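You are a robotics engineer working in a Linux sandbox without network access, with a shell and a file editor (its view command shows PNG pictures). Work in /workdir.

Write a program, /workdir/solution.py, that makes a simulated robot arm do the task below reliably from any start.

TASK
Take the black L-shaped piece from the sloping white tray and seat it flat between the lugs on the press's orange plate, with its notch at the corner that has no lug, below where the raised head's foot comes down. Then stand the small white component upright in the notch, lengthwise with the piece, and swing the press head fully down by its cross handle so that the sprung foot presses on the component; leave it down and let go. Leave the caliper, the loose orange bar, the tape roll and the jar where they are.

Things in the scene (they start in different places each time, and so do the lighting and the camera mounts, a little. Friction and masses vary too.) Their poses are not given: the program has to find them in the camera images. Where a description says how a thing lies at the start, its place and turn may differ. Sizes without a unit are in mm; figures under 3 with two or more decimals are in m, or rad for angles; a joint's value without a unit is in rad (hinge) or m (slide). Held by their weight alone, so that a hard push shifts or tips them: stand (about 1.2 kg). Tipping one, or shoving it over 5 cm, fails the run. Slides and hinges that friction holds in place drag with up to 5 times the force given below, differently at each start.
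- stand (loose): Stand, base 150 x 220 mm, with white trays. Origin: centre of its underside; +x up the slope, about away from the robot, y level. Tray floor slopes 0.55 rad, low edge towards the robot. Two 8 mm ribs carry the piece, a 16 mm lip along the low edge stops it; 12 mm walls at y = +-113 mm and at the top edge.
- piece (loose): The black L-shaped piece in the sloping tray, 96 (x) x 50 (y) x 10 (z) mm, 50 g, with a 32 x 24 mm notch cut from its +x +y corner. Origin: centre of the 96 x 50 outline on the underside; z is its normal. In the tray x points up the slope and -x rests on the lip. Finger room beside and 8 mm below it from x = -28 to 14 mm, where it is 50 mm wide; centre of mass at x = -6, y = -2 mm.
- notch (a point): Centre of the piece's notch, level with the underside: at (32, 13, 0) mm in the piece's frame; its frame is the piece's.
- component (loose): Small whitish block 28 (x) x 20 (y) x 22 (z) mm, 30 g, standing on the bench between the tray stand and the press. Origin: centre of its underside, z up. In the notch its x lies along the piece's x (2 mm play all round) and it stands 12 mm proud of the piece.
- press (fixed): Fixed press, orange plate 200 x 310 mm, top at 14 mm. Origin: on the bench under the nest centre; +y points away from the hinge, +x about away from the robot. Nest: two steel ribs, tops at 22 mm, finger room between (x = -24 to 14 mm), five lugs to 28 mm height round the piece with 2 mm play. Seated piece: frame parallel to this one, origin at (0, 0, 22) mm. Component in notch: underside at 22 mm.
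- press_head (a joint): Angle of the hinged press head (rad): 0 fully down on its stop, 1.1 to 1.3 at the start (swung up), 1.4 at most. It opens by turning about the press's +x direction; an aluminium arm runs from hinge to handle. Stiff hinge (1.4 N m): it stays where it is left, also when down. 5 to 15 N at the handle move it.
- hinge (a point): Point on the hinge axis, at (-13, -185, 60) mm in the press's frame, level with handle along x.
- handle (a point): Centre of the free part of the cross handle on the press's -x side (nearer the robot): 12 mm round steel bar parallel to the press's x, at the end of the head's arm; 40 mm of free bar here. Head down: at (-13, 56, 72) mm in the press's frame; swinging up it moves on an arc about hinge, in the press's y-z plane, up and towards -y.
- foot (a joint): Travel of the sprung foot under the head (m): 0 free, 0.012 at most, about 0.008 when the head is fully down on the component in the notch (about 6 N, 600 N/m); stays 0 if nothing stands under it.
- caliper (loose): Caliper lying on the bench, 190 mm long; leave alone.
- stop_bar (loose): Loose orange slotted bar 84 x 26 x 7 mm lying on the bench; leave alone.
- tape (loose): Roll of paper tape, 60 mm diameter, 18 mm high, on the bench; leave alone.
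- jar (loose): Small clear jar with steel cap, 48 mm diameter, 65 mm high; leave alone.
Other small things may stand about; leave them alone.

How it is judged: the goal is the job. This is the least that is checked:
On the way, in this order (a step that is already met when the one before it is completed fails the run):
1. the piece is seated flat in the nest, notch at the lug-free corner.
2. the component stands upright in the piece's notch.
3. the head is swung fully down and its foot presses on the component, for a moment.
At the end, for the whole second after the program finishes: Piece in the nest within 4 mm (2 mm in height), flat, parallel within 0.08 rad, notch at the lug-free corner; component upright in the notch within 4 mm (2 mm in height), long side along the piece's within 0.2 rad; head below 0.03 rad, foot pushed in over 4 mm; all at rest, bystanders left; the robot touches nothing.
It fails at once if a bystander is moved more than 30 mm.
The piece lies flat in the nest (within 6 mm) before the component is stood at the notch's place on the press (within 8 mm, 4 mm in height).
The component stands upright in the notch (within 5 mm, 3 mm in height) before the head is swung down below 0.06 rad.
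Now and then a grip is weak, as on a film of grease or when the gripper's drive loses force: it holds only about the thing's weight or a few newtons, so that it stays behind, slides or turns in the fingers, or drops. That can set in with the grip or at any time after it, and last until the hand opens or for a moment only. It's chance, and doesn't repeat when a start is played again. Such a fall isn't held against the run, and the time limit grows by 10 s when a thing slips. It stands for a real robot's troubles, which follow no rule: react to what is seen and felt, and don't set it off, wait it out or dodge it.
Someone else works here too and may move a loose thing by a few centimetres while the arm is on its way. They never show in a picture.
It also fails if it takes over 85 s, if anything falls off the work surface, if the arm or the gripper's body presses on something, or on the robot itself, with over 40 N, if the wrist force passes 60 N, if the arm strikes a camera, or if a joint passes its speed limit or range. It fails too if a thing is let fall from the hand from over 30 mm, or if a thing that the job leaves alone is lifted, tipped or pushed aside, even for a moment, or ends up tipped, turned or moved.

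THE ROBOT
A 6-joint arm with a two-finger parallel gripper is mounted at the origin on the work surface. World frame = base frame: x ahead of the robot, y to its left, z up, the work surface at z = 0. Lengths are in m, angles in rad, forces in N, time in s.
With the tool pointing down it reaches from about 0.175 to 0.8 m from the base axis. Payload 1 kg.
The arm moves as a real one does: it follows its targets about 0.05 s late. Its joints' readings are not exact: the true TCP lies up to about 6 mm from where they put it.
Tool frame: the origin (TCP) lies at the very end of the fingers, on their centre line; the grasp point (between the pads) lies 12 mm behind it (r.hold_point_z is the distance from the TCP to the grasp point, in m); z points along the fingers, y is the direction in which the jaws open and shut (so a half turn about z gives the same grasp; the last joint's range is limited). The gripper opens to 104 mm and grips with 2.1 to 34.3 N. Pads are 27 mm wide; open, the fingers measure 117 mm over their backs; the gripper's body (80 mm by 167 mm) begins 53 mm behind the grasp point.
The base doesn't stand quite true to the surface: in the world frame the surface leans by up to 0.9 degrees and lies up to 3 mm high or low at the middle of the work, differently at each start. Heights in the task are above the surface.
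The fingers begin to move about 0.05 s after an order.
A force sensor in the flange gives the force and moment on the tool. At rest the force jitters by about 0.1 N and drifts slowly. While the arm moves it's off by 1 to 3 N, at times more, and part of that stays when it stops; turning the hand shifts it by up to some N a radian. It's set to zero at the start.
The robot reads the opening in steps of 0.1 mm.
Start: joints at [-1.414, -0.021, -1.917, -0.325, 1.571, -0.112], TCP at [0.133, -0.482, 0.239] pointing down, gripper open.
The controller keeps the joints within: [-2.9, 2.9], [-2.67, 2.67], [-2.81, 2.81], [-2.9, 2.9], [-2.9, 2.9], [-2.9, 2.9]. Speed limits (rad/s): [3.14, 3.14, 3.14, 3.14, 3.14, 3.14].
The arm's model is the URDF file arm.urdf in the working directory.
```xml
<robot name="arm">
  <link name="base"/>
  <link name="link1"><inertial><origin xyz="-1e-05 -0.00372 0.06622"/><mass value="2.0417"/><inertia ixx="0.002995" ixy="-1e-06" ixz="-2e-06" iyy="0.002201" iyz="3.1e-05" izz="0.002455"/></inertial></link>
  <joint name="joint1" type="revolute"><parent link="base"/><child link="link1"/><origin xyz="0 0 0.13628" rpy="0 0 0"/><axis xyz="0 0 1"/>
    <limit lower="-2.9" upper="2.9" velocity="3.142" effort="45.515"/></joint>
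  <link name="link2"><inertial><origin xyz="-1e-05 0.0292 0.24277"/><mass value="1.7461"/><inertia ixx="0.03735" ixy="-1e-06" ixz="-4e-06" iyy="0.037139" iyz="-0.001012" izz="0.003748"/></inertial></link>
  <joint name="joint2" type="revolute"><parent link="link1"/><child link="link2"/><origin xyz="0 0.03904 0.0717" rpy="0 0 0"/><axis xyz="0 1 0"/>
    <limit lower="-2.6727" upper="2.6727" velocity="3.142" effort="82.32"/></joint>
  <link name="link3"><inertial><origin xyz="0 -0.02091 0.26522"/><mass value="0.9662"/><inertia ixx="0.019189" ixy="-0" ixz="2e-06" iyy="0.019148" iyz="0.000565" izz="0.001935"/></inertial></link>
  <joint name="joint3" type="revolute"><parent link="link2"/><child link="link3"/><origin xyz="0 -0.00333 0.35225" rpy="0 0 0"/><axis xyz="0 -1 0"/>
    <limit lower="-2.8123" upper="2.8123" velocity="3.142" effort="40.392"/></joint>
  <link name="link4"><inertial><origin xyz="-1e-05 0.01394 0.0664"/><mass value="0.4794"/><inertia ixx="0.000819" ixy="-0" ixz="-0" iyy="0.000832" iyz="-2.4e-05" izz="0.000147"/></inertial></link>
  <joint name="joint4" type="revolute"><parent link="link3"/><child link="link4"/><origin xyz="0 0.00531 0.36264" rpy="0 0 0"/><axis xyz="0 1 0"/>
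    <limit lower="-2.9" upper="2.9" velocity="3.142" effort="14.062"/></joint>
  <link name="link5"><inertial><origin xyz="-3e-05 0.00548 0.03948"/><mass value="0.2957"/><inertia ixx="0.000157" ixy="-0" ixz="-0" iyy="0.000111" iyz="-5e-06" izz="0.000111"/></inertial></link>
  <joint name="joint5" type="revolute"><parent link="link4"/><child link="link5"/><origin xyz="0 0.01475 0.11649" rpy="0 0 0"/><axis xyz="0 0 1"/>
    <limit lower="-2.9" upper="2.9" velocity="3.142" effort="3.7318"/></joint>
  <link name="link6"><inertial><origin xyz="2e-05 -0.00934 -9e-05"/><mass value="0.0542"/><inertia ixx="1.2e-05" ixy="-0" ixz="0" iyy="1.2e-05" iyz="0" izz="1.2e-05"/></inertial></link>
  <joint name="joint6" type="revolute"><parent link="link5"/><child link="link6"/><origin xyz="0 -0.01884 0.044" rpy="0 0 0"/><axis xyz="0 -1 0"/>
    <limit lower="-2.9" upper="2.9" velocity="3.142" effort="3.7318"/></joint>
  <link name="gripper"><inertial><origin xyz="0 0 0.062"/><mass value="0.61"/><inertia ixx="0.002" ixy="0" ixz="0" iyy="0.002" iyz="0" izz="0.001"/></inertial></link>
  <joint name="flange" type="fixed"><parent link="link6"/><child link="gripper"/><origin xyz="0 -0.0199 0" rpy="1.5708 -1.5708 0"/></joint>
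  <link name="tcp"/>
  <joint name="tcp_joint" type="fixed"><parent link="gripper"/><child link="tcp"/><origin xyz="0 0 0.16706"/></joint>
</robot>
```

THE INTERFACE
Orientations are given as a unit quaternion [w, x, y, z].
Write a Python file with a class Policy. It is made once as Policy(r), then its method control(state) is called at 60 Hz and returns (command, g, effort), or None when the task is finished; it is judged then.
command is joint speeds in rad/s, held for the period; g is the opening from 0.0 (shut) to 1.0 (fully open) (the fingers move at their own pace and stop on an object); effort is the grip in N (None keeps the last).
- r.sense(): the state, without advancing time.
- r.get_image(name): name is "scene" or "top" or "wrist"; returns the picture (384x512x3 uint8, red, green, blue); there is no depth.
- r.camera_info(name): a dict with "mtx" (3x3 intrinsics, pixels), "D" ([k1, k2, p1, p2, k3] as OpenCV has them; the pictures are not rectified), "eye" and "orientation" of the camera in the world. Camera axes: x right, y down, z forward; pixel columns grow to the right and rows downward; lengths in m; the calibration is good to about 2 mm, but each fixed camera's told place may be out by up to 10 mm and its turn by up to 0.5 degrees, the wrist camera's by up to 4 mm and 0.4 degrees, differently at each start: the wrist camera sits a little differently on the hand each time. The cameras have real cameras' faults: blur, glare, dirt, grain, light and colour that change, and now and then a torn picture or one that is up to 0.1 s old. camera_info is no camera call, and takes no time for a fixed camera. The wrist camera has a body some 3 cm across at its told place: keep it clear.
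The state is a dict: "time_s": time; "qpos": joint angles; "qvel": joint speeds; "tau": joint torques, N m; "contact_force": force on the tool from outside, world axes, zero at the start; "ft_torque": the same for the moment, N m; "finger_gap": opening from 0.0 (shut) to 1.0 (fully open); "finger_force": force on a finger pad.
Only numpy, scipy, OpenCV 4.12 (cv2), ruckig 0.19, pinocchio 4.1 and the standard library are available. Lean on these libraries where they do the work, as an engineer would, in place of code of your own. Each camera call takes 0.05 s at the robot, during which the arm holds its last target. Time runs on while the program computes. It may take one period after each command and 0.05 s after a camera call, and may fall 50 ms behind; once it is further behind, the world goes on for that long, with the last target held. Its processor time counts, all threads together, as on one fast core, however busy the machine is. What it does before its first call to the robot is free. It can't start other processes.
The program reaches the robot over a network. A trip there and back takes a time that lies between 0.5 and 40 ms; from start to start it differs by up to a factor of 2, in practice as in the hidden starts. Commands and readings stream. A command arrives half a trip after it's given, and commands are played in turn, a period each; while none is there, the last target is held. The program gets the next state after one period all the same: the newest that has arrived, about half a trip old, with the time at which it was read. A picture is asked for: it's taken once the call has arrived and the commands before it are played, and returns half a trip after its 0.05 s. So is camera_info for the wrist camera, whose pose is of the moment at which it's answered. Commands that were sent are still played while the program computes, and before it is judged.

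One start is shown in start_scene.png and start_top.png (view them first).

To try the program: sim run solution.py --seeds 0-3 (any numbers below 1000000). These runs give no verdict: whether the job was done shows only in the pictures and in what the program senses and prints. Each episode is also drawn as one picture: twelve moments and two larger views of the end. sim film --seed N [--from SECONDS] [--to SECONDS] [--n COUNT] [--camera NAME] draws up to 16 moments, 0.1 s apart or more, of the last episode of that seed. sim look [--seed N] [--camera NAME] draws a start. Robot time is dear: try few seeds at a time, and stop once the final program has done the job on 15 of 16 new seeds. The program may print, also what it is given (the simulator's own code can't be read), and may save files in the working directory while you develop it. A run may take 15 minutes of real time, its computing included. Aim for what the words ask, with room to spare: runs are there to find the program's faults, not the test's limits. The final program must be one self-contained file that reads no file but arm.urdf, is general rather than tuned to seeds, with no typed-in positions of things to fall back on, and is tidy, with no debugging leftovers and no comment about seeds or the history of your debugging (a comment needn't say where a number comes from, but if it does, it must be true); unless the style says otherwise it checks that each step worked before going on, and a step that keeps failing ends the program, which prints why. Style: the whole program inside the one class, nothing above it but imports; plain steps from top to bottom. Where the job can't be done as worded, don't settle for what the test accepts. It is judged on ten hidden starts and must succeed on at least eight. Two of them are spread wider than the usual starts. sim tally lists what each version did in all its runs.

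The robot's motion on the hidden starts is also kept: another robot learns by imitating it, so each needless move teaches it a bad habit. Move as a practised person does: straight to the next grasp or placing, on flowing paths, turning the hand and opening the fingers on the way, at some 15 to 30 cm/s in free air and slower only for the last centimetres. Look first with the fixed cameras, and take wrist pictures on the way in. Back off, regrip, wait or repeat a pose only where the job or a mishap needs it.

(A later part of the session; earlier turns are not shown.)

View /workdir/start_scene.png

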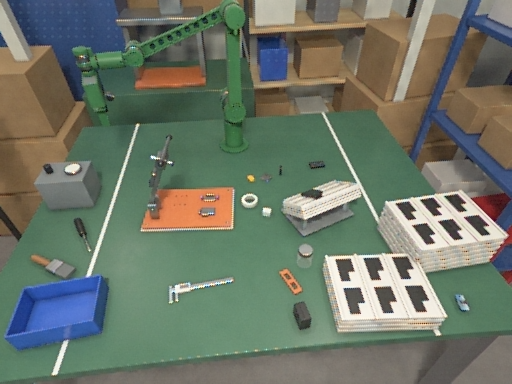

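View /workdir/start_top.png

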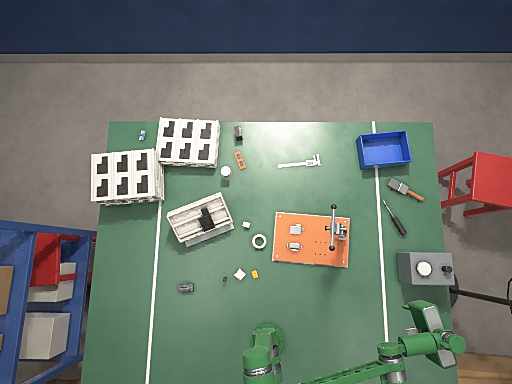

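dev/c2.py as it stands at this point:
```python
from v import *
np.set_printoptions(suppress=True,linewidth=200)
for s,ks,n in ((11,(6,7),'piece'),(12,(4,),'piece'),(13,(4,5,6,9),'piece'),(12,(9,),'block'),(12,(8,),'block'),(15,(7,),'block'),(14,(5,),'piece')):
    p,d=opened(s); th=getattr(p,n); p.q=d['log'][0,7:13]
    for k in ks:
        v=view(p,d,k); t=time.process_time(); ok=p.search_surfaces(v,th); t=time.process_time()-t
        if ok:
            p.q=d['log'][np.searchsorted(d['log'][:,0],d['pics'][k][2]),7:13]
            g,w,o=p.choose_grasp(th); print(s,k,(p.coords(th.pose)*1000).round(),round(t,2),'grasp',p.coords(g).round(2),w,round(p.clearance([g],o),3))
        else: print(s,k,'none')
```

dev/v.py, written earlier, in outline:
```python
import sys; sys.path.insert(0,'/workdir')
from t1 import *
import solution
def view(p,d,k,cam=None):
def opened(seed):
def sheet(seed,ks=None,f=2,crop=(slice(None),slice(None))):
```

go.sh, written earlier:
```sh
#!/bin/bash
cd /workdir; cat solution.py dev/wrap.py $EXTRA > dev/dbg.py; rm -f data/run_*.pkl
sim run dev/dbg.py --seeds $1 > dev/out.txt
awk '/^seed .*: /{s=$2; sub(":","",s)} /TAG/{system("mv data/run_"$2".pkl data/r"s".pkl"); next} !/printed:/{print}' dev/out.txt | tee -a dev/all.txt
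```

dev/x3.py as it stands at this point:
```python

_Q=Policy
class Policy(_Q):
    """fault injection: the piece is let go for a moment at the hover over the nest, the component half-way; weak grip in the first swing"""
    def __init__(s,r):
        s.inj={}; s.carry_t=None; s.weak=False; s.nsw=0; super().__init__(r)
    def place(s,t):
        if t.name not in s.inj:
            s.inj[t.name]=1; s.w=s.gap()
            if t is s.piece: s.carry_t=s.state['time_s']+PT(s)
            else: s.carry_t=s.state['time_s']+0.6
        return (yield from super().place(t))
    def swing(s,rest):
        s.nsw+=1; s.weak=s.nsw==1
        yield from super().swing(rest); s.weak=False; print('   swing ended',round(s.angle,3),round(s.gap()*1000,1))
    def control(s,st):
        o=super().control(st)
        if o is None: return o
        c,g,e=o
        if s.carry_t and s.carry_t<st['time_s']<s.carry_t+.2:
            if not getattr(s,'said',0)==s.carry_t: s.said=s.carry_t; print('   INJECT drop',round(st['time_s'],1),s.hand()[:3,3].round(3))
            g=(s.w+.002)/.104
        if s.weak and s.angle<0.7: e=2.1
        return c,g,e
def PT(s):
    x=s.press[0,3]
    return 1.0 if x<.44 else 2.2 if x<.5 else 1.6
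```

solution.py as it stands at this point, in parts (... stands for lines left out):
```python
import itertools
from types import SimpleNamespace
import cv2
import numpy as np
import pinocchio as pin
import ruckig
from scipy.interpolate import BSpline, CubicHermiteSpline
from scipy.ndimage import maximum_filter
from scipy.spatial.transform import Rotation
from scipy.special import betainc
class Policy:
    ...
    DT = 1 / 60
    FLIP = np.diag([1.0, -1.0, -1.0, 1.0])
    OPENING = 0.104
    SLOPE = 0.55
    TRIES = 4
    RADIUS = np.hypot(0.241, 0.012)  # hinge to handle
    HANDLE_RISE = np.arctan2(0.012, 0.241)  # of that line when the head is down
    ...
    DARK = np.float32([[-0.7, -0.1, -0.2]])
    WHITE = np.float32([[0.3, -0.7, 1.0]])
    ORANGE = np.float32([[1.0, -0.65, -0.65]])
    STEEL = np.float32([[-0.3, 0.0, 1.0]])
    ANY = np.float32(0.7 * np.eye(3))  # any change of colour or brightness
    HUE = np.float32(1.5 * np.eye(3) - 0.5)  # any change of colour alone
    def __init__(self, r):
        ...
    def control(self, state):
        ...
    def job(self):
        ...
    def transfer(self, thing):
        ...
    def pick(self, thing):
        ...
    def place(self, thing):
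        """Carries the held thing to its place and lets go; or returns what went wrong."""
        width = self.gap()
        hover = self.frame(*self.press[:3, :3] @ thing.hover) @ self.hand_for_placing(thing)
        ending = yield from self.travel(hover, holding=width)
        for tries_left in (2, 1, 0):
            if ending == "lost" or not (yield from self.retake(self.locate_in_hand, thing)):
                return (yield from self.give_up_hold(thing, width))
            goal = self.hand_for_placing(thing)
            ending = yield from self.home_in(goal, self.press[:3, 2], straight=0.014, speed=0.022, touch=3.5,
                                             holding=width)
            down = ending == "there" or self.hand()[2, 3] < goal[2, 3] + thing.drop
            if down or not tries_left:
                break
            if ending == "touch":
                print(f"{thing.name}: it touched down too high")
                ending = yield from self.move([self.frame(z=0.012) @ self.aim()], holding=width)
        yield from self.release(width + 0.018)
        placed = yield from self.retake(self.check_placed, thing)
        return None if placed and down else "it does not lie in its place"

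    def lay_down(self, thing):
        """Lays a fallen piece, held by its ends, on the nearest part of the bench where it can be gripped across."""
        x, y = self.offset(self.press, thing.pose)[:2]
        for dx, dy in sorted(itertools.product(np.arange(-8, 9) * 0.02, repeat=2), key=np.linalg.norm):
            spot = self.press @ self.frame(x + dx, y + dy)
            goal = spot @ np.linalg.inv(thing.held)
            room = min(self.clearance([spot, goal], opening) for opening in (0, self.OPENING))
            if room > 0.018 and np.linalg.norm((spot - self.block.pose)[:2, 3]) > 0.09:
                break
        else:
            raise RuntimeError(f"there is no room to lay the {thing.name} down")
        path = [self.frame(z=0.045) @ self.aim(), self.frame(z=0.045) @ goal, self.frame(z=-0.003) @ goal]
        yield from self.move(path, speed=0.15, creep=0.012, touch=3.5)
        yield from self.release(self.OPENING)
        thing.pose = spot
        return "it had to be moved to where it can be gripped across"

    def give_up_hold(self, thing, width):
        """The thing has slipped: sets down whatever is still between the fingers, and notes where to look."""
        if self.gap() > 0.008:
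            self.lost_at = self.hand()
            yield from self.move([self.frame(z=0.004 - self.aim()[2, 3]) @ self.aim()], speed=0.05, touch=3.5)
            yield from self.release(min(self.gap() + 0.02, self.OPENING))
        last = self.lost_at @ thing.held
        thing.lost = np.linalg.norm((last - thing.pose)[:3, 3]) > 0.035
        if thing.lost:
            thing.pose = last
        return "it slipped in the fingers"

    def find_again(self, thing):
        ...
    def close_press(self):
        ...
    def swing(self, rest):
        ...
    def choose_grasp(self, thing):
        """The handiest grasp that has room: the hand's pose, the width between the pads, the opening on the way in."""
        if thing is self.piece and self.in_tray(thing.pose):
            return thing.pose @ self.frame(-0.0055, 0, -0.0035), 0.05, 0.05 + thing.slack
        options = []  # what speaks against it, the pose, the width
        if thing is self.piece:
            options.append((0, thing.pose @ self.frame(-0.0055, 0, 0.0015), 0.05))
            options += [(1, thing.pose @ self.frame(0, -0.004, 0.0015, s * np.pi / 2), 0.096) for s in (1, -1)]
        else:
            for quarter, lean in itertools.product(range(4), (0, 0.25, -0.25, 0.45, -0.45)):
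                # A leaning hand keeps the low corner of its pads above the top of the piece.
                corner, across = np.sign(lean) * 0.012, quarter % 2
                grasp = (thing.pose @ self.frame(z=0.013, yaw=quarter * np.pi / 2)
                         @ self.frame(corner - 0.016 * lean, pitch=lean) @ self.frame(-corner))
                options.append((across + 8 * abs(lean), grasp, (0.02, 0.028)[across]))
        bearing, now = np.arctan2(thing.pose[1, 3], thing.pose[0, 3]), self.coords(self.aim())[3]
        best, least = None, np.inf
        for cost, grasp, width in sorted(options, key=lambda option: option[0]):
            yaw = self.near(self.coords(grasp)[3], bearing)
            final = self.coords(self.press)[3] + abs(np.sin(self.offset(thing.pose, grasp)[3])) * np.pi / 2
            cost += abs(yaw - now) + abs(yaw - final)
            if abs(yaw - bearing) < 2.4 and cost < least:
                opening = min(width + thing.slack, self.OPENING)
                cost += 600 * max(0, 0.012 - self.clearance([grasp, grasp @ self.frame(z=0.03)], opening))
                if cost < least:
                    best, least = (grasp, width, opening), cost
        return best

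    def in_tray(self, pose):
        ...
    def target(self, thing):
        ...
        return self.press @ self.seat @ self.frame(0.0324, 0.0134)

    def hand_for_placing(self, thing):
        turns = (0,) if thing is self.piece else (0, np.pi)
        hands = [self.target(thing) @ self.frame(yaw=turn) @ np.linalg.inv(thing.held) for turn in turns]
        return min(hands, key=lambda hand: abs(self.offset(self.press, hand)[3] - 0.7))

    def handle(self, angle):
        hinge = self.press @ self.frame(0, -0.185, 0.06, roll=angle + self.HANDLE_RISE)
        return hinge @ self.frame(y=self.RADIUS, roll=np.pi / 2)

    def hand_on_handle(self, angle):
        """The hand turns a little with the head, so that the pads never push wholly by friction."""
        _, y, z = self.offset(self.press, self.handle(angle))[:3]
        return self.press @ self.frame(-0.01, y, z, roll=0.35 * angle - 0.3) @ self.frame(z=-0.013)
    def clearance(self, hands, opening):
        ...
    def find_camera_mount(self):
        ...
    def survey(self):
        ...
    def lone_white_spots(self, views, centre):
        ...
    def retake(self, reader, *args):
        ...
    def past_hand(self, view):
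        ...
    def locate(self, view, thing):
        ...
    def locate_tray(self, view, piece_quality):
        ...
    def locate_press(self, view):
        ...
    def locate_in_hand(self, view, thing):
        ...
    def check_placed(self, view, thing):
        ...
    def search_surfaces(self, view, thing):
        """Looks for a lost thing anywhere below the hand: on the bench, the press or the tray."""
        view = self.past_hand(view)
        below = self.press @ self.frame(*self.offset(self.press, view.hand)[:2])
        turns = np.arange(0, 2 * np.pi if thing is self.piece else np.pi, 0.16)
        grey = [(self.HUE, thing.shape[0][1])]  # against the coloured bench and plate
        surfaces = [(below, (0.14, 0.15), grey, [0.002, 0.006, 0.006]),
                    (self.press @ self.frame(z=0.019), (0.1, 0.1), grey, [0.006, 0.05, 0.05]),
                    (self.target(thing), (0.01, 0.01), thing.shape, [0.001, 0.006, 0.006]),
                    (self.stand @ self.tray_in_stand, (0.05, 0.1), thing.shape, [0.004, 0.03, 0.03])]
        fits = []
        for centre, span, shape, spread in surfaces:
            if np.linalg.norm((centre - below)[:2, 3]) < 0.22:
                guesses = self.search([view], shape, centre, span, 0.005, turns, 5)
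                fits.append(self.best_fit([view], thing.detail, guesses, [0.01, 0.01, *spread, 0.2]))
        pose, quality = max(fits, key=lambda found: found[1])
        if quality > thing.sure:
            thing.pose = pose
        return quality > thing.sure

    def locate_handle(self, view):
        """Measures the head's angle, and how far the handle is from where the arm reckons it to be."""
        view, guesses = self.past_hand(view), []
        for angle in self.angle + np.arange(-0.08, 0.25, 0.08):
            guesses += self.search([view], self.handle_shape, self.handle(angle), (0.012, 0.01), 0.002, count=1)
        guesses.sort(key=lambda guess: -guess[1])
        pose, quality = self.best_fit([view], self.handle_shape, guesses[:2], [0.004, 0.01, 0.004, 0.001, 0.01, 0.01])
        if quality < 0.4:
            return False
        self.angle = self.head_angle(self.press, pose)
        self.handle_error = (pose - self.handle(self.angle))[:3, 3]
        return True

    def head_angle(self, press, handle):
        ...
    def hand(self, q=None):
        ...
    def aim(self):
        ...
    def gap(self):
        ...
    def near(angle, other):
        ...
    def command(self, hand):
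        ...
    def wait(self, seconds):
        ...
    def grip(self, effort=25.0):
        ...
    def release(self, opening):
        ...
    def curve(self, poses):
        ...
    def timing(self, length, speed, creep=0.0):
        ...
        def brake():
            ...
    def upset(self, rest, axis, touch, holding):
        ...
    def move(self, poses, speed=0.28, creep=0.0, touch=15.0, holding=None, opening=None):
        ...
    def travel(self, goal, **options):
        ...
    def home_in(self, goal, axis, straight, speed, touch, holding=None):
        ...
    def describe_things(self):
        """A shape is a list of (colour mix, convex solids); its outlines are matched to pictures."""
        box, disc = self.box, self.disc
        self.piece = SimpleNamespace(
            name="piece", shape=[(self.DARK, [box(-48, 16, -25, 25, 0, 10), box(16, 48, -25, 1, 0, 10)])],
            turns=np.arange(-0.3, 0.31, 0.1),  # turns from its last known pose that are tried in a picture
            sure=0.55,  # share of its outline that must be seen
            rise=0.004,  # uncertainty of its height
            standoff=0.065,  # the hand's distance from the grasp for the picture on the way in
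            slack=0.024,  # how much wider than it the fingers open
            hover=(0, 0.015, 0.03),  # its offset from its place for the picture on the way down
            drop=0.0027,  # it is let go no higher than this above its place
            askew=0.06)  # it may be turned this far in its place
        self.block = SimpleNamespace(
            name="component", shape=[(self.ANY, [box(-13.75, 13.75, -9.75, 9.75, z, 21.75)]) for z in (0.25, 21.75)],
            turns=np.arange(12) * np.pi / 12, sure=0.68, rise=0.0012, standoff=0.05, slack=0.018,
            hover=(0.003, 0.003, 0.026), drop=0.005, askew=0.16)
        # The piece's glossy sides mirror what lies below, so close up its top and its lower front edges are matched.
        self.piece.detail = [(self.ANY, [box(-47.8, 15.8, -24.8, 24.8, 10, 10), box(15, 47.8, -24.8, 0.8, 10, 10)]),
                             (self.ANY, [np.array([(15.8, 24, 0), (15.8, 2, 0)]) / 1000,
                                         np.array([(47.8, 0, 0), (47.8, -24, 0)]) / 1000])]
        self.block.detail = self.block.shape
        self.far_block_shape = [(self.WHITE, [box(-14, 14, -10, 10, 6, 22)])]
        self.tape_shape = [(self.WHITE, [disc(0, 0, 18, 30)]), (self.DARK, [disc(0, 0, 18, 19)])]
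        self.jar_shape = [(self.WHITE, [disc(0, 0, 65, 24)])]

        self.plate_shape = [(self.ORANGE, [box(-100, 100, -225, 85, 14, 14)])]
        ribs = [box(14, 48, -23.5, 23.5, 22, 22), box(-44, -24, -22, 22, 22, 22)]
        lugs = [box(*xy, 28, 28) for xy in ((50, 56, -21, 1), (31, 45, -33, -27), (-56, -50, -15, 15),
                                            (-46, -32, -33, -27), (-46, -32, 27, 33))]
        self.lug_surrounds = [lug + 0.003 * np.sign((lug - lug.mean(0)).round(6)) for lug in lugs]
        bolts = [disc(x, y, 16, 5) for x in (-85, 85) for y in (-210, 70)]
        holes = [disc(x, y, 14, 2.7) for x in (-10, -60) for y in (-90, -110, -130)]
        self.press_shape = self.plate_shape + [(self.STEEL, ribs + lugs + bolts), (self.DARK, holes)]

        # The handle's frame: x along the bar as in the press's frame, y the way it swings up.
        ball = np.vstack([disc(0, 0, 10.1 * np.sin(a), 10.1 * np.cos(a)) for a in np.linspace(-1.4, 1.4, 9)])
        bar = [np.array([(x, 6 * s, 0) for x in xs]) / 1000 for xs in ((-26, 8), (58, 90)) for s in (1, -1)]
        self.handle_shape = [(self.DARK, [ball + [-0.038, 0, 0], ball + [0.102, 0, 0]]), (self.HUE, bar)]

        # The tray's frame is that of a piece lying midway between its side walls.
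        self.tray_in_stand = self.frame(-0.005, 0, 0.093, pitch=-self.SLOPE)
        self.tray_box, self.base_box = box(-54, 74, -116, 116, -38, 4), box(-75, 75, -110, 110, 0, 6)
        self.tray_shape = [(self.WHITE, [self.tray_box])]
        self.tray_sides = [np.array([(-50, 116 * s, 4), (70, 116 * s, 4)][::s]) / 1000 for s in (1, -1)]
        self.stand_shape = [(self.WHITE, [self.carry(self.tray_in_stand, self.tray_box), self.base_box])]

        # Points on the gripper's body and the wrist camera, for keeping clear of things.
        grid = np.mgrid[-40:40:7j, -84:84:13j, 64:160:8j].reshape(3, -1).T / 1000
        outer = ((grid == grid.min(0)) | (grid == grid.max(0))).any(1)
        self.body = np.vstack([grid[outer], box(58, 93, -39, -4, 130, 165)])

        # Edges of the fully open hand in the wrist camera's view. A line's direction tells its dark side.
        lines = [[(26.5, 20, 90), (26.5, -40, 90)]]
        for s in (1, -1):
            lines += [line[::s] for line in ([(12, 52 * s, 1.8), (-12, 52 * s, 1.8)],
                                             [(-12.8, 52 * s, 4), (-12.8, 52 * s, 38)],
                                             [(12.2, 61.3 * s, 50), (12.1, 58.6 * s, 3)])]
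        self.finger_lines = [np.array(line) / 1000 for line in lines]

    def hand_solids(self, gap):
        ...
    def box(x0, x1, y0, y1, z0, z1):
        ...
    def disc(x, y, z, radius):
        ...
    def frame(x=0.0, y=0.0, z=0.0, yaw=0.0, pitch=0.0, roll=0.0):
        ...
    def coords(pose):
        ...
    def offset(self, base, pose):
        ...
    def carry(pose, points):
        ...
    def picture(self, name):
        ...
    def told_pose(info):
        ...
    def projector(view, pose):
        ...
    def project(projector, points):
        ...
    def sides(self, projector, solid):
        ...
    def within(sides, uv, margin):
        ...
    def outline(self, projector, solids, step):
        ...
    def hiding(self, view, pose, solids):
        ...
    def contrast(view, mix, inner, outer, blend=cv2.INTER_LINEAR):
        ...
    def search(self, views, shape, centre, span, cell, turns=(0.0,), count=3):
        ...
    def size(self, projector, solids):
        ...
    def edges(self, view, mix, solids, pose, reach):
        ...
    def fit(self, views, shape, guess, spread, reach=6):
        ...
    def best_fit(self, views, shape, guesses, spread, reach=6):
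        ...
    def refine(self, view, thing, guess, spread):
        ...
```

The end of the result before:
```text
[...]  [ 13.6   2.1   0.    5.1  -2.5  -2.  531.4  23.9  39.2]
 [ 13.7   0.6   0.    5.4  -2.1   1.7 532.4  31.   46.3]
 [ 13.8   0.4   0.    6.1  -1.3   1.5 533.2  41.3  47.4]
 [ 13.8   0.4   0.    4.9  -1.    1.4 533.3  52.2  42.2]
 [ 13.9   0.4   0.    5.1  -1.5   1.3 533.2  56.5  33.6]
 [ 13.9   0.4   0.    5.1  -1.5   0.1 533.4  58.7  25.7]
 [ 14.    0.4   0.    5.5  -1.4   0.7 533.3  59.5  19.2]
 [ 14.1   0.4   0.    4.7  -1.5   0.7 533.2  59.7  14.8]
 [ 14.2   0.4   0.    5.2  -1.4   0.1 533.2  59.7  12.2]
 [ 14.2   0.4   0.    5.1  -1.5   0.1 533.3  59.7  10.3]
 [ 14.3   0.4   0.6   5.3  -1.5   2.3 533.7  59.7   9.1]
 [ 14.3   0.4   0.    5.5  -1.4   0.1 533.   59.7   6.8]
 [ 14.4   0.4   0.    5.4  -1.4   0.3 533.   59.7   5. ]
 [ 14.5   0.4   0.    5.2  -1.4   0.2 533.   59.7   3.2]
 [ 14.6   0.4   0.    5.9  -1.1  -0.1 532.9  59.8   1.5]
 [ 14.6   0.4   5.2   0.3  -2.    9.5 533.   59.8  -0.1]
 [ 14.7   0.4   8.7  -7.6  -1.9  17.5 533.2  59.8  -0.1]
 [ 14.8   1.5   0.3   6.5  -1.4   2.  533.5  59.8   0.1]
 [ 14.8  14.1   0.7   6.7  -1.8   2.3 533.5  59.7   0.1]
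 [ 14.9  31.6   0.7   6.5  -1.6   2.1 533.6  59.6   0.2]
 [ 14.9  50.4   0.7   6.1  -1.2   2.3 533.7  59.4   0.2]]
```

```bash
cd /workdir && python3 - <<'E'
s=open('solution.py').read()
def rep(a,b):
    global s
    assert s.count(a)==1,(s.count(a),a); s=s.replace(a,b)
def between(a,b,new):
    global s
    i=s.index(a); j=s.index(b,i); s=s[:i]+new+s[j:]
rep("options += [(1,","options += [(3.5,")
rep("""        yield from self.move(path, speed=0.15, creep=0.012, touch=3.5)
""","""        if (yield from self.move(path, speed=0.15, creep=0.012, touch=3.5, holding=self.gap())) == "lost":
            return (yield from self.give_up_hold(thing))
""")
rep("self.give_up_hold(thing, width))","self.give_up_hold(thing))")
rep("def give_up_hold(self, thing, width):","def give_up_hold(self, thing):")
rep("self.frame(z=-0.003) @ goal]","self.frame(z=-0.001) @ goal]")
between("        grey = [(self.HUE","        pose, quality = max(fits",'''        grey = [(self.HUE, thing.shape[0][1])]  # against the coloured bench and plate
        # Each surface: centre, span, shapes to search with and to fit, uncertainty of height and tilt, and a
        # handicap, for the bare nest has edges much like the component's.
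        surfaces = [(below, (0.14, 0.15), grey, thing.detail, 0.002, 0.006, 0.0),
                    (self.press @ self.frame(z=0.019), (0.1, 0.1), grey, thing.detail, 0.006, 0.05, 0.0),
                    (self.target(thing), (0.01, 0.01), thing.shape, thing.shape, 0.001, 0.006, 0.14)]
        if thing is self.piece:
            surfaces.append((self.stand @ self.tray_in_stand, (0.05, 0.1), thing.shape, thing.shape, 0.004, 0.03, 0.05))
        fits = []
        for centre, span, rough, fine, rise, sway, handicap in surfaces:
            guesses = self.search([view], rough, centre, span, 0.005, turns, 5)
            pose, quality = self.best_fit([view], fine, guesses, [0.01, 0.01, rise, sway, sway, 0.2])
            fits.append((pose, quality - handicap))
''')
rep("for the bare nest has edges much like the component's.","for the bare nest and tray have edges much like the things' own.")
rep("TRIES = 4","TRIES = 5")
open('solution.py','w').write(s)
E
awk 'length>120{print FILENAME": "FNR": "length}' solution.py
sed -i 's/^for s,ks,n in .*/for s,ks,n in ((11,(6,),"piece"),(12,(4,),"piece"),(13,(4,),"piece"),(12,(11,15,18),"block")):/' dev/c2.py; python3 dev/c2.py
sed -i 's/            else: s.carry_t=s.state\[.time_s.\]+0.6//; s/return 1.0 if x<.44 else 2.2 if x<.5 else 1.6/return 1.0 if x<.44 else 2.9 if x<.5 else 1.6/' dev/x3.py; EXTRA=dev/x3.py dev/go.sh 11-13
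```

```text
11 6 [367. 106.   1.  27.   0.   0.] 1.33 grasp [ 0.37  0.1   0.    1.6  -0.    0.  ] 0.096 0.012
12 4 [  395.   -96.    14. -1579.   -13.    67.] 1.36 grasp [ 0.39 -0.09  0.02 -1.58 -0.01  0.07] 0.05 0.002
13 4 [532.  23.   2.   8.   0.   1.] 1.15 grasp [ 0.53  0.02  0.    1.58 -0.    0.  ] 0.096 0.02
12 11 none
12 15 none
12 18 none
seed 11: ran (40.81 s, 0.34 s of it while the program computed)
  peaks (forces smoothed over 0.04 s; joint_speed as a share of its limit): {'wrist_N': 12.55, 'joint_speed': 0.46}
    [4.4] #5 locate True piece:0.92 tray_shape:0.88 moved [  2.  10. -10.  -2.  -5.   1.] cpu 0.23
          home_in there at6 [0.2 0.2 3.3] end [-0.2  0.2 -0.1  3.3]
       INJECT drop 6.8 [0.342 0.173 0.128]
    piece: it slipped in the fingers
    [8.6] #6 search_surfaces True piece:0.78 cpu 1.04
    [10.9] #7 locate True piece:0.80 moved [ 1.  1. -2.  1. -2. -0.] cpu 0.21
          home_in there at6 [-0.1 -0.2  1. ] end [-0.1  0.2 -0.4  0.8]
    piece: it had to be moved to where it can be gripped across
    [16.1] #8 locate True piece:0.72 moved [11. -1.  6. 12.  6. -2.] cpu 0.19
          home_in there at6 [ 0.7 -0.1  2.2] end [-0.4 -0.2  0.8  2.3]
    [19.5] #9 locate_in_hand True piece:0.67 press_shape:0.92 held [ 7.3 -0.2 -2.  -8.7 40.   3.2] cpu 0.14
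          home_in touch at6 [ 0.1 -0.3 -0.9] end [ 1.3 -0.4  4.6 -2.8]
    piece: it touched down too high
    [21.2] #10 locate_in_hand True piece:0.62 press_shape:0.88 held [  6.9  -0.2  -3.2 -10.4  52.8   1.2] cpu 0.14
          home_in touch at6 [0.2 0.  0.5] end [ 1.2 -0.2  3.2  0.6]
    piece: it touched down too high
    [22.9] #11 locate_in_hand True piece:0.75 press_shape:0.86 held [ 6.5 -0.1 -4.2 -8.2 69.9  1. ] cpu 0.18
          home_in touch at6 [ 0.4  0.1 -0.1] end [ 1.1 -0.1  1.3  0.5]
    [24.3] #12 check_placed True press_shape:0.90 piece:0.80 off [ 0.2  0.2  0.1  2.1 10.8 -1.3] cpu 0.17
    [26.5] #13 locate True block:0.99 moved [  -2.  -13.    0. 2588.   45.  -12.] cpu 0.12
          home_in there at6 [ 0.5  1.3 -1.7] end [-0.1 -0.2  0.3 -0.6]
    [30.3] #14 locate_in_hand True block:0.98 press_shape:0.77 held [  0.1  -0.2 -12.8  -0.1  -0.6  -0.8] cpu 0.14
          home_in there at6 [-0.2 -0.3 -1.2] end [ 0.2 -0.3  0.6 -2. ]
    [31.9] #15 check_placed True press_shape:0.94 block:0.86 off [ 0.7 -0.5  0.5  6.2 -9.6 -1.7] cpu 0.11
    [34.3] #16 locate_handle True handle_shape:0.72 angle 1.225->1.254 err [ 3.7 -0.4 -2.6] cpu 0.06
          home_in there at6 [ 0.8  0.4 -0.6] end [-0.1  0.1 -0.2 -0.4]
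       swing ended 0.0 16.7
    [39.3] #17 locate_handle False handle_shape:0.39 angle 0.000->0.000 err [ 3.7 -0.4 -2.6] cpu 0.06
    [39.5] #18 locate_handle False handle_shape:0.38 angle 0.000->0.000 err [ 3.7 -0.4 -2.6] cpu 0.06
    Stopped: the press's handle is not seen
seed 12: ran (35.22 s, 0.42 s of it while the program computed)
  peaks (forces smoothed over 0.04 s; joint_speed as a share of its limit): {'wrist_N': 27.24, 'joint_speed': 0.43}
    [4.6] #3 locate True piece:0.99 tray_shape:0.94 moved [-12.   3.   2.   4.  -4.   7.] cpu 0.25
          home_in there at6 [ 0.2 -0.   3. ] end [-0.3  0.2 -0.2  1.6]
    [8.9] #4 locate_in_hand True piece:0.76 press_shape:0.91 held [ 5.4 -0.4  4.8  6.   7.3  0.4] cpu 0.13
       INJECT drop 8.9 [ 0.464 -0.114  0.048]
          home_in lost at6 None end [ 2.7  5.1 20.1  3.7]
    piece: it slipped in the fingers
    [11.1] #5 search_surfaces True piece:0.92 cpu 1.14
    [12.7] #6 locate True piece:0.82 moved [ 0.  1.  1.  7. -1.  5.] cpu 0.19
          home_in there at6 [ 0.1 -0.3  0.5] end [-0.1 -0.3 -0.4  0.2]
    [15.0] #7 locate_in_hand True piece:0.83 press_shape:0.89 held [ 4.9 -0.3 -0.4 -2.   2.7  2.2] cpu 0.12
          home_in there at6 [ 0.9 -0.5 -0.6] end [-0.4 -0.1  0.3 -2.8]
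    [16.6] #8 check_placed True press_shape:0.83 piece:0.72 off [ 0.5 -0.   0.2 -1.2 -2.  -1.3] cpu 0.13
    [18.7] #9 locate True block:0.99 moved [  2.   2.  -0. -67.  -2.  -4.] cpu 0.24
          home_in there at6 [ 0.  -0.   0.3] end [-0.1 -0.4 -0.5  0.4]
    [22.0] #10 locate_in_hand True block:0.94 press_shape:0.73 held [  -0.6   -0.6  -13.1 3133.1  -13.9   -2.2] cpu 0.15
          home_in there at6 [ 0.1 -0.1  0.1] end [ 0.3 -0.2  0.4  0.1]
    [23.6] #11 check_placed True press_shape:0.93 block:0.88 off [   -0.4    -0.     -0.7 -3140.5    -9.9    -5.7] cpu 0.06
    [26.1] #12 locate_handle True handle_shape:0.51 angle 1.188->1.194 err [ 3.6 -0.3 -0.7] cpu 0.06
          home_in there at6 [-0.  -0.3  0.1] end [-0.4  0.2  0.6 -0.6]
       swing ended 0.725 16.2
    [29.5] #13 locate_handle True handle_shape:0.41 angle 0.725->0.684 err [ 2.1 -0.4 -0.3] cpu 0.07
    head: still 0.68 rad open
          home_in there at6 [ 0.1 -0.1  0.3] end [-0.5  0.1  0.2  1.1]
       swing ended 0.0 11.6
    [33.9] #14 locate_handle True handle_shape:0.40 angle 0.000->-0.005 err [-0.2  0.2  0. ] cpu 0.07
    Done: piece seated, component in the notch, head down.
seed 13: ran (39.41 s, 0.37 s of it while the program computed)
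  peaks (forces smoothed over 0.04 s; joint_speed as a share of its limit): {'wrist_N': 24.74, 'joint_speed': 0.45}; upsets: ['component was moved 32 mm at 7.3 s']
    [4.6] #3 locate True piece:0.97 tray_shape:0.84 moved [-7.  1.  5.  6.  2. 14.] cpu 0.31
          home_in there at6 [ 0.2 -0.2 -3. ] end [-0.1 -0.2 -0.3 -4.3]
       INJECT drop 7.6 [0.503 0.09  0.13 ]
    piece: it slipped in the fingers
    [9.5] #4 search_surfaces True piece:0.92 cpu 1.24
    [11.8] #5 locate True piece:0.94 moved [-0.  1. -0. -1.  6.  3.] cpu 0.20
          home_in there at6 [-0.1 -0.4 -0.8] end [-0.   0.2 -0.5 -0.9]
    piece: it had to be moved to where it can be gripped across
    [16.8] #6 locate True piece:0.85 moved [ 3. -1.  3.  6.  1.  1.] cpu 0.18
          home_in there at6 [-0.  -0.2  0. ] end [-0.4 -0.1 -0.3 -0.3]
    [19.7] #7 locate_in_hand True piece:0.83 press_shape:0.90 held [ 5.3 -0.3 -2.3 -4.5 -8.7 -0.9] cpu 0.15
          home_in touch at6 [-0.2 -0.5  1.2] end [1.  0.1 2.1 0.9]
    [21.3] #8 check_placed True press_shape:0.85 piece:0.86 off [ 1.5  0.3  0.9  3.9  2.5 -0.6] cpu 0.16
    [23.1] #9 locate True block:0.95 moved [-34. -12.  -1. 111.   0.  -0.] cpu 0.20
          home_in there at6 [-0.3  0.3  2.2] end [-0.5  0.4 -0.5  1.7]
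    [26.2] #10 locate_in_hand True block:0.83 press_shape:0.71 held [ -0.3  -0.  -13.   -5.4  -1.8   2.7] cpu 0.13
          home_in there at6 [-0.  -0.2  0.1] end [ 0.4 -0.2  0.6  0.5]
    [27.8] #11 check_placed True press_shape:0.79 block:0.80 off [ 0.2 -0.  -0.9  5.6  8.7  3.1] cpu 0.11
    [30.2] #12 locate_handle True handle_shape:0.71 angle 1.200->1.225 err [ 9.8 -0.7 -1.1] cpu 0.06
          home_in there at6 [ 0.1 -0.3  3.5] end [-0.4 -0.5 -0.3  1.6]
       swing ended 0.746 16.0
    [33.7] #13 locate_handle True handle_shape:0.42 angle 0.746->0.720 err [ 6.3 -1.8 -1.4] cpu 0.07
    head: still 0.72 rad open
          home_in there at6 [ 0.  -0.2  0.2] end [-0.5  0.  -0.  -0. ]
       swing ended 0.0 11.6
    [38.1] #14 locate_handle True handle_shape:0.42 angle 0.000->0.006 err [ 0.4 -0.7 -0. ] cpu 0.06
    Done: piece seated, component in the notch, head down.
seed 11 drawn, picture: /workdir/pics/film_58_11.png
seed 12 drawn, picture: /workdir/pics/film_58_12.png
seed 13 drawn, picture: /workdir/pics/film_58_13.png
3 run
```

```bash
cd /workdir && python3 - <<'E'
import sys; sys.path.insert(0,'dev')
from v import *
save('a',grid(sheet(11,[16,17],2)+sheet(12,[12,14],2)+sheet(13,[12,13],2),2))
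E
```

View /workdir/dev/a.png

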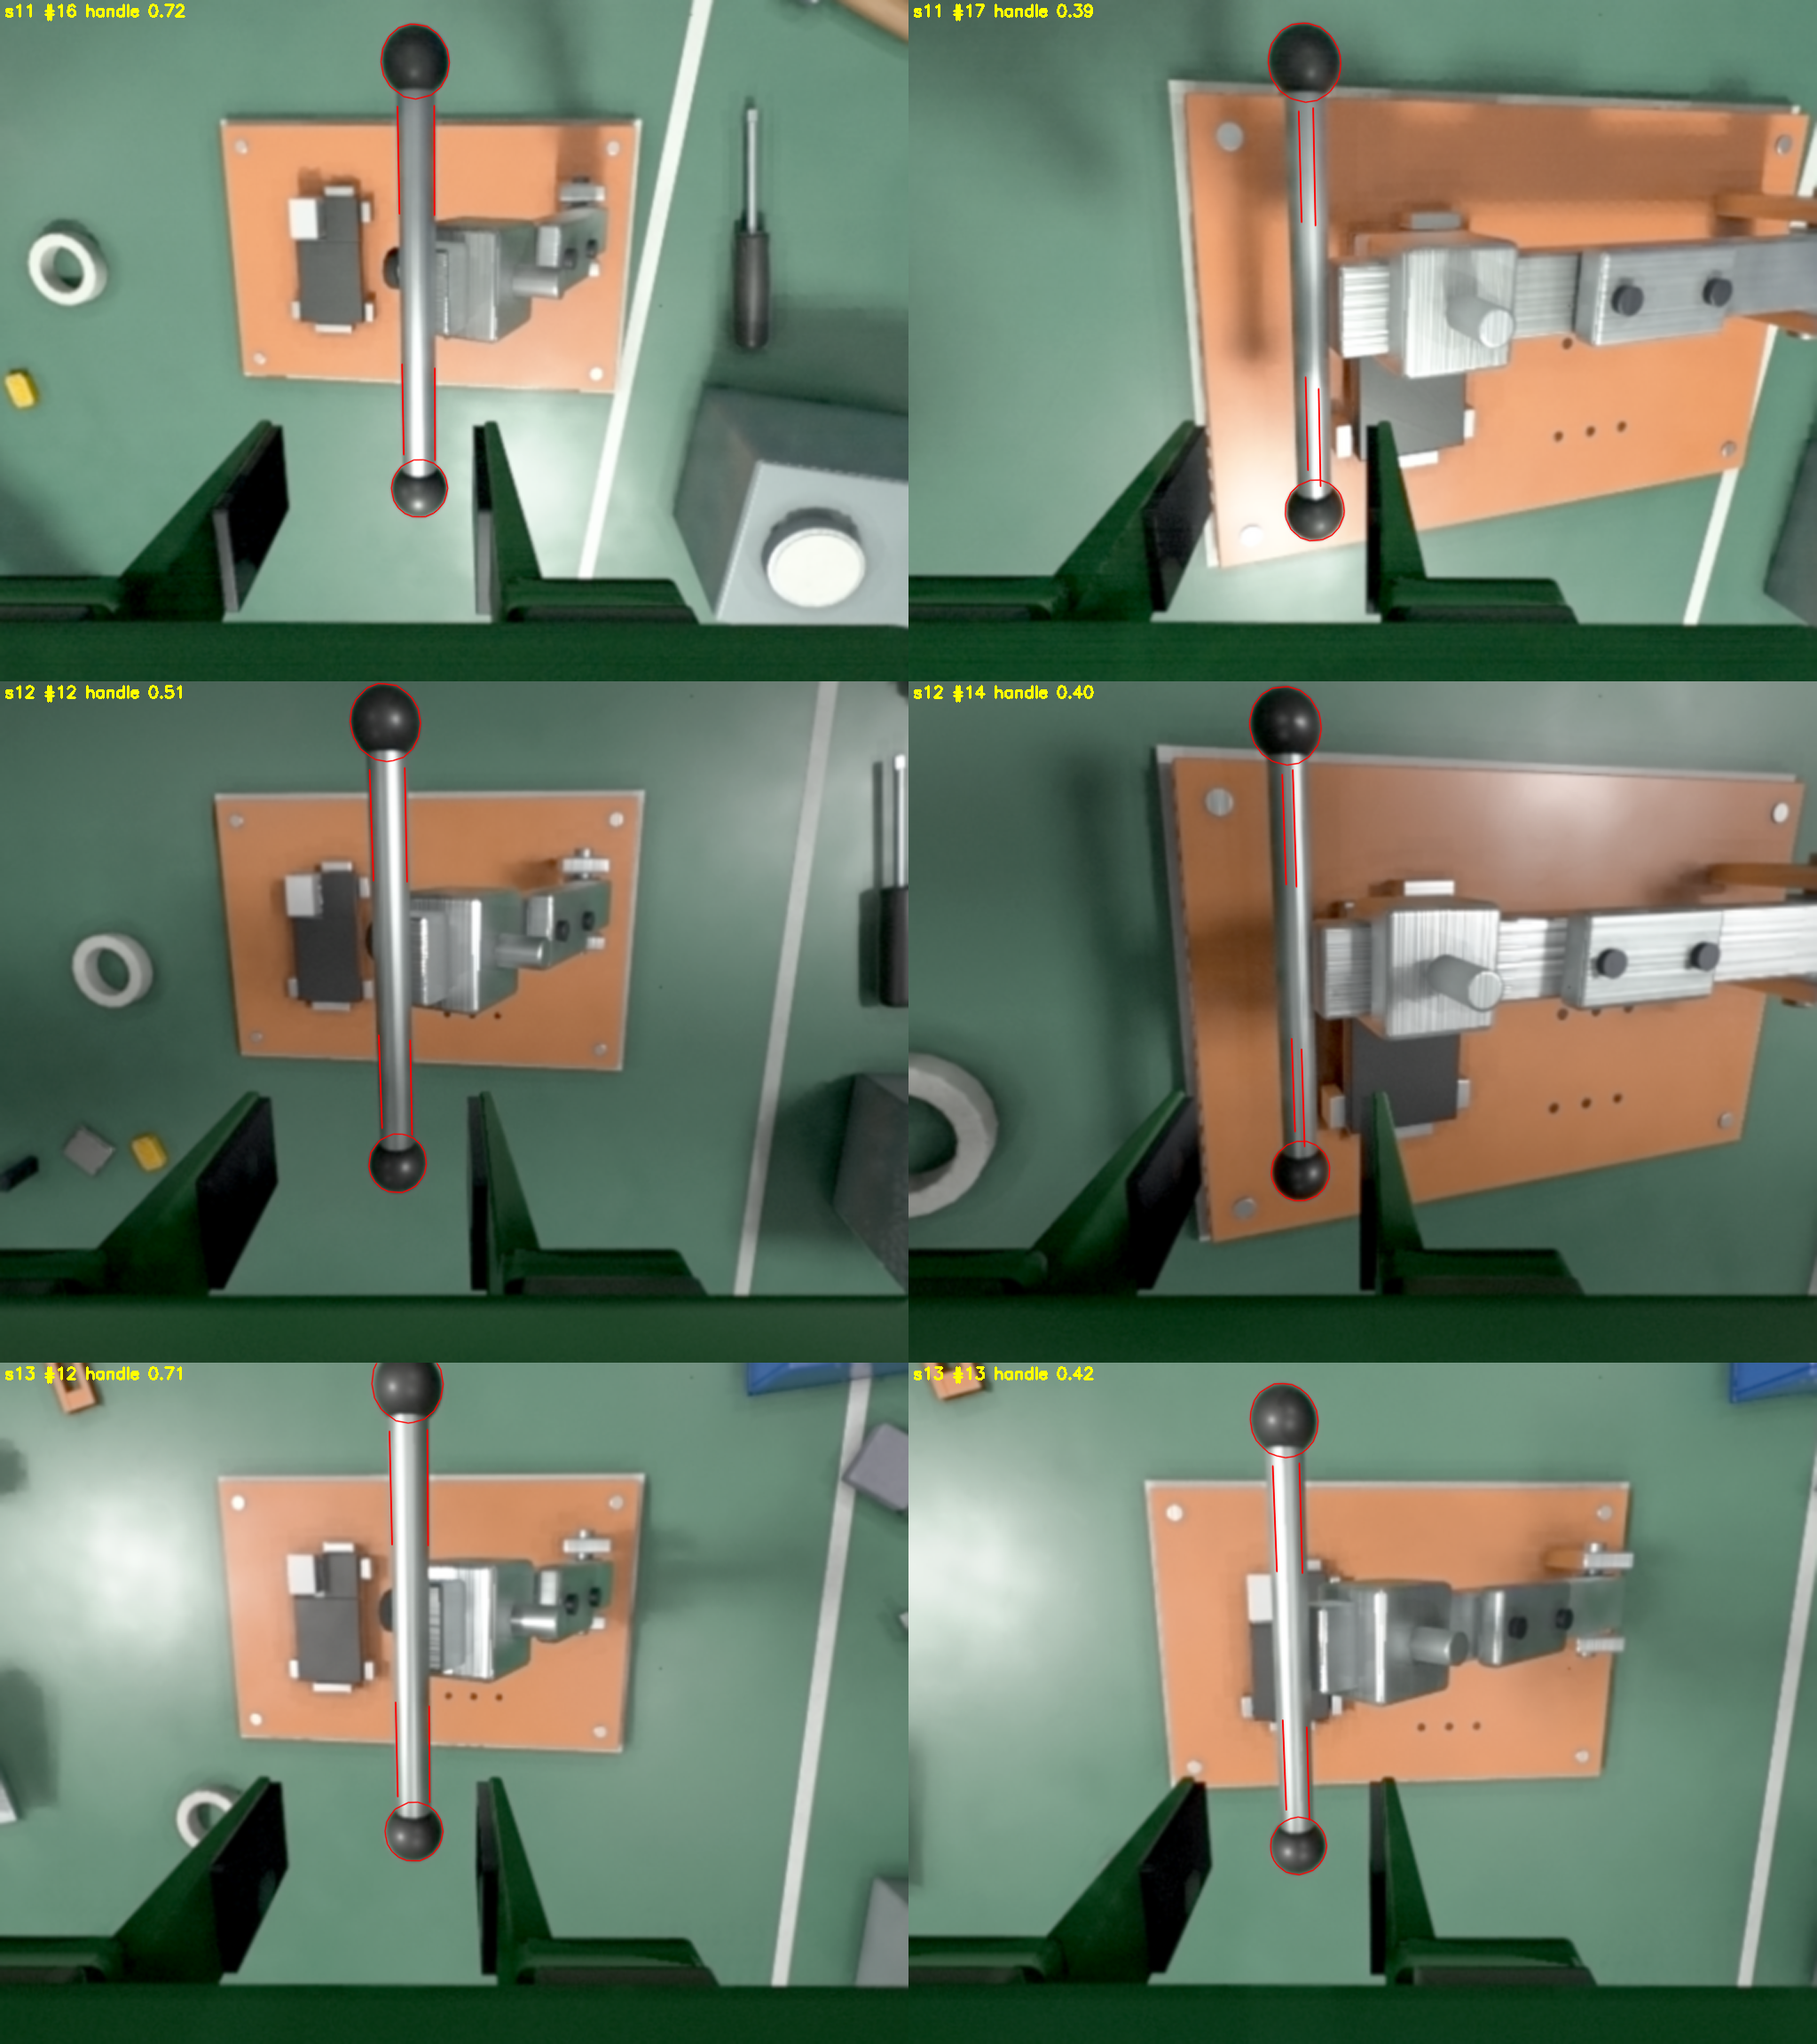

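```bash
cd /workdir && python3 - <<'E'
s=open('solution.py').read()
def rep(a,b):
    global s
    assert s.count(a)==1,(s.count(a),a); s=s.replace(a,b)
rep("""            guesses += self.search([view], self.handle_shape, self.handle(angle), (0.012, 0.01), 0.002, count=1)
""","""            facing = self.hand_on_handle(angle) @ self.frame(0.01, 0, 0.013)
            guesses += self.search([view], self.handle_shape, facing, (0.014, 0.01), 0.002, count=1)
""")
rep("[0.004, 0.01, 0.004, 0.001, 0.01, 0.01]","[0.006, 0.006, 0.006, 0.001, 0.01, 0.01]")
rep("# The handle's frame: x along the bar as in the press's frame, y the way it swings up.","# The handle as seen along z, with x along the bar as in the press's frame.")
rep('''    def handle(self, angle):
''','''    def handle(self, angle):
        """The handle's pose: x along the bar, y the way it swings up, z towards the hinge."""
''')
open('solution.py','w').write(s)
E
cat > dev/c4.py <<'E'
from v import *
np.set_printoptions(suppress=True,linewidth=200)
for s in range(17):
    p,d=opened(s); ks=sorted({x['k'] for x in d['fits'] if x.get('reader')=='locate_handle'}); o=''
    for k in ks:
        f=[x for x in d['fits'] if x['k']==k]; v=view(p,d,k); p.angle=p.head_angle(p.press,max(f,key=lambda x:x['q'])['pose']); p.angle=0 if p.angle<.1 else p.angle+np.random.uniform(-.06,.06)
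        Q=[]; bf=p.best_fit
        def b(*a): r=bf(*a); Q.append(r[1]); return r
        p.best_fit=b; ok=p.locate_handle(v); p.best_fit=bf
        o+=f' | {ok} {Q[0]:.2f} {p.angle:.3f} {(p.handle_error*1000).round(1)}'
    print(s,o)
E
python3 dev/c4.py
cat > dev/c5.py <<'E'
from v import *
E
```

```text
0  | True 0.69 1.268 [ 3.4 -0.3  0.1] | True 0.81 -0.006 [-0.1  0.2  0. ]
1  | True 0.64 1.131 [ 2.5 -0.4 -1. ] | True 0.85 -0.006 [-1.7 -0.4 -0. ]
2  | True 0.74 1.316 [ 4.1 -0.3 -2.5] | True 0.86 0.008 [-0.2 -1.  -0.1]
3  | True 0.77 1.169 [ 5.1  0.2 -1.5] | True 0.81 -0.001 [ 0.1 -0.8 -0. ]
4  | True 0.83 1.297 [ 3.4 -0.3 -0.9] | True 0.81 -0.006 [-0.5 -0.2 -0. ]
5  | True 0.73 1.189 [ 4.9  0.  -1.7] | True 0.81 0.003 [ 0.3 -0.8 -0. ]
6  | True 0.61 1.115 [ 4.6  0.1 -0.9] | True 0.79 -0.012 [-1.2 -0.8 -0. ]
7  | True 0.69 1.307 [ 2.1 -0.4 -2. ] | True 0.85 -0.004 [-0.3 -0.5 -0. ]
8  | True 0.72 1.168 [ 6.7 -1.  -2.1] | True 0.81 0.009 [ 0.8 -0.1  0. ]
9  | True 0.72 1.171 [ 2.9  0.  -0.7] | True 0.80 0.001 [-0.4 -0.5 -0. ]
10 
11  | True 0.74 1.253 [ 3.8 -0.4 -2.7] | True 0.74 0.001 [ 2.2 -2.7 -0.1] | True 0.73 0.005 [ 2.  -2.5 -0.1]
12  | True 0.68 1.194 [ 3.7 -0.3 -0.8] | True 0.76 0.683 [ 2.1 -0.5 -0.4] | True 0.89 -0.005 [-0.2  0.2  0. ]
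13  | True 0.74 1.221 [ 9.  -1.1 -2.6] | True 0.82 0.718 [ 6.3 -1.8 -1.5] | True 0.88 0.005 [ 0.5 -0.7 -0. ]
14  | True 0.62 1.152 [ 3.6 -0.3 -0.9] | True 0.89 -0.001 [-0.  -0.5 -0. ]
15  | True 0.83 1.181 [ 2.5 -0.  -1.1] | True 0.86 -0.003 [-0.4 -0.1 -0. ]
16  | True 0.80 1.248 [ 3.2 -0.1 -2.1] | True 0.89 0.005 [ 0.  -0.1 -0. ]
```

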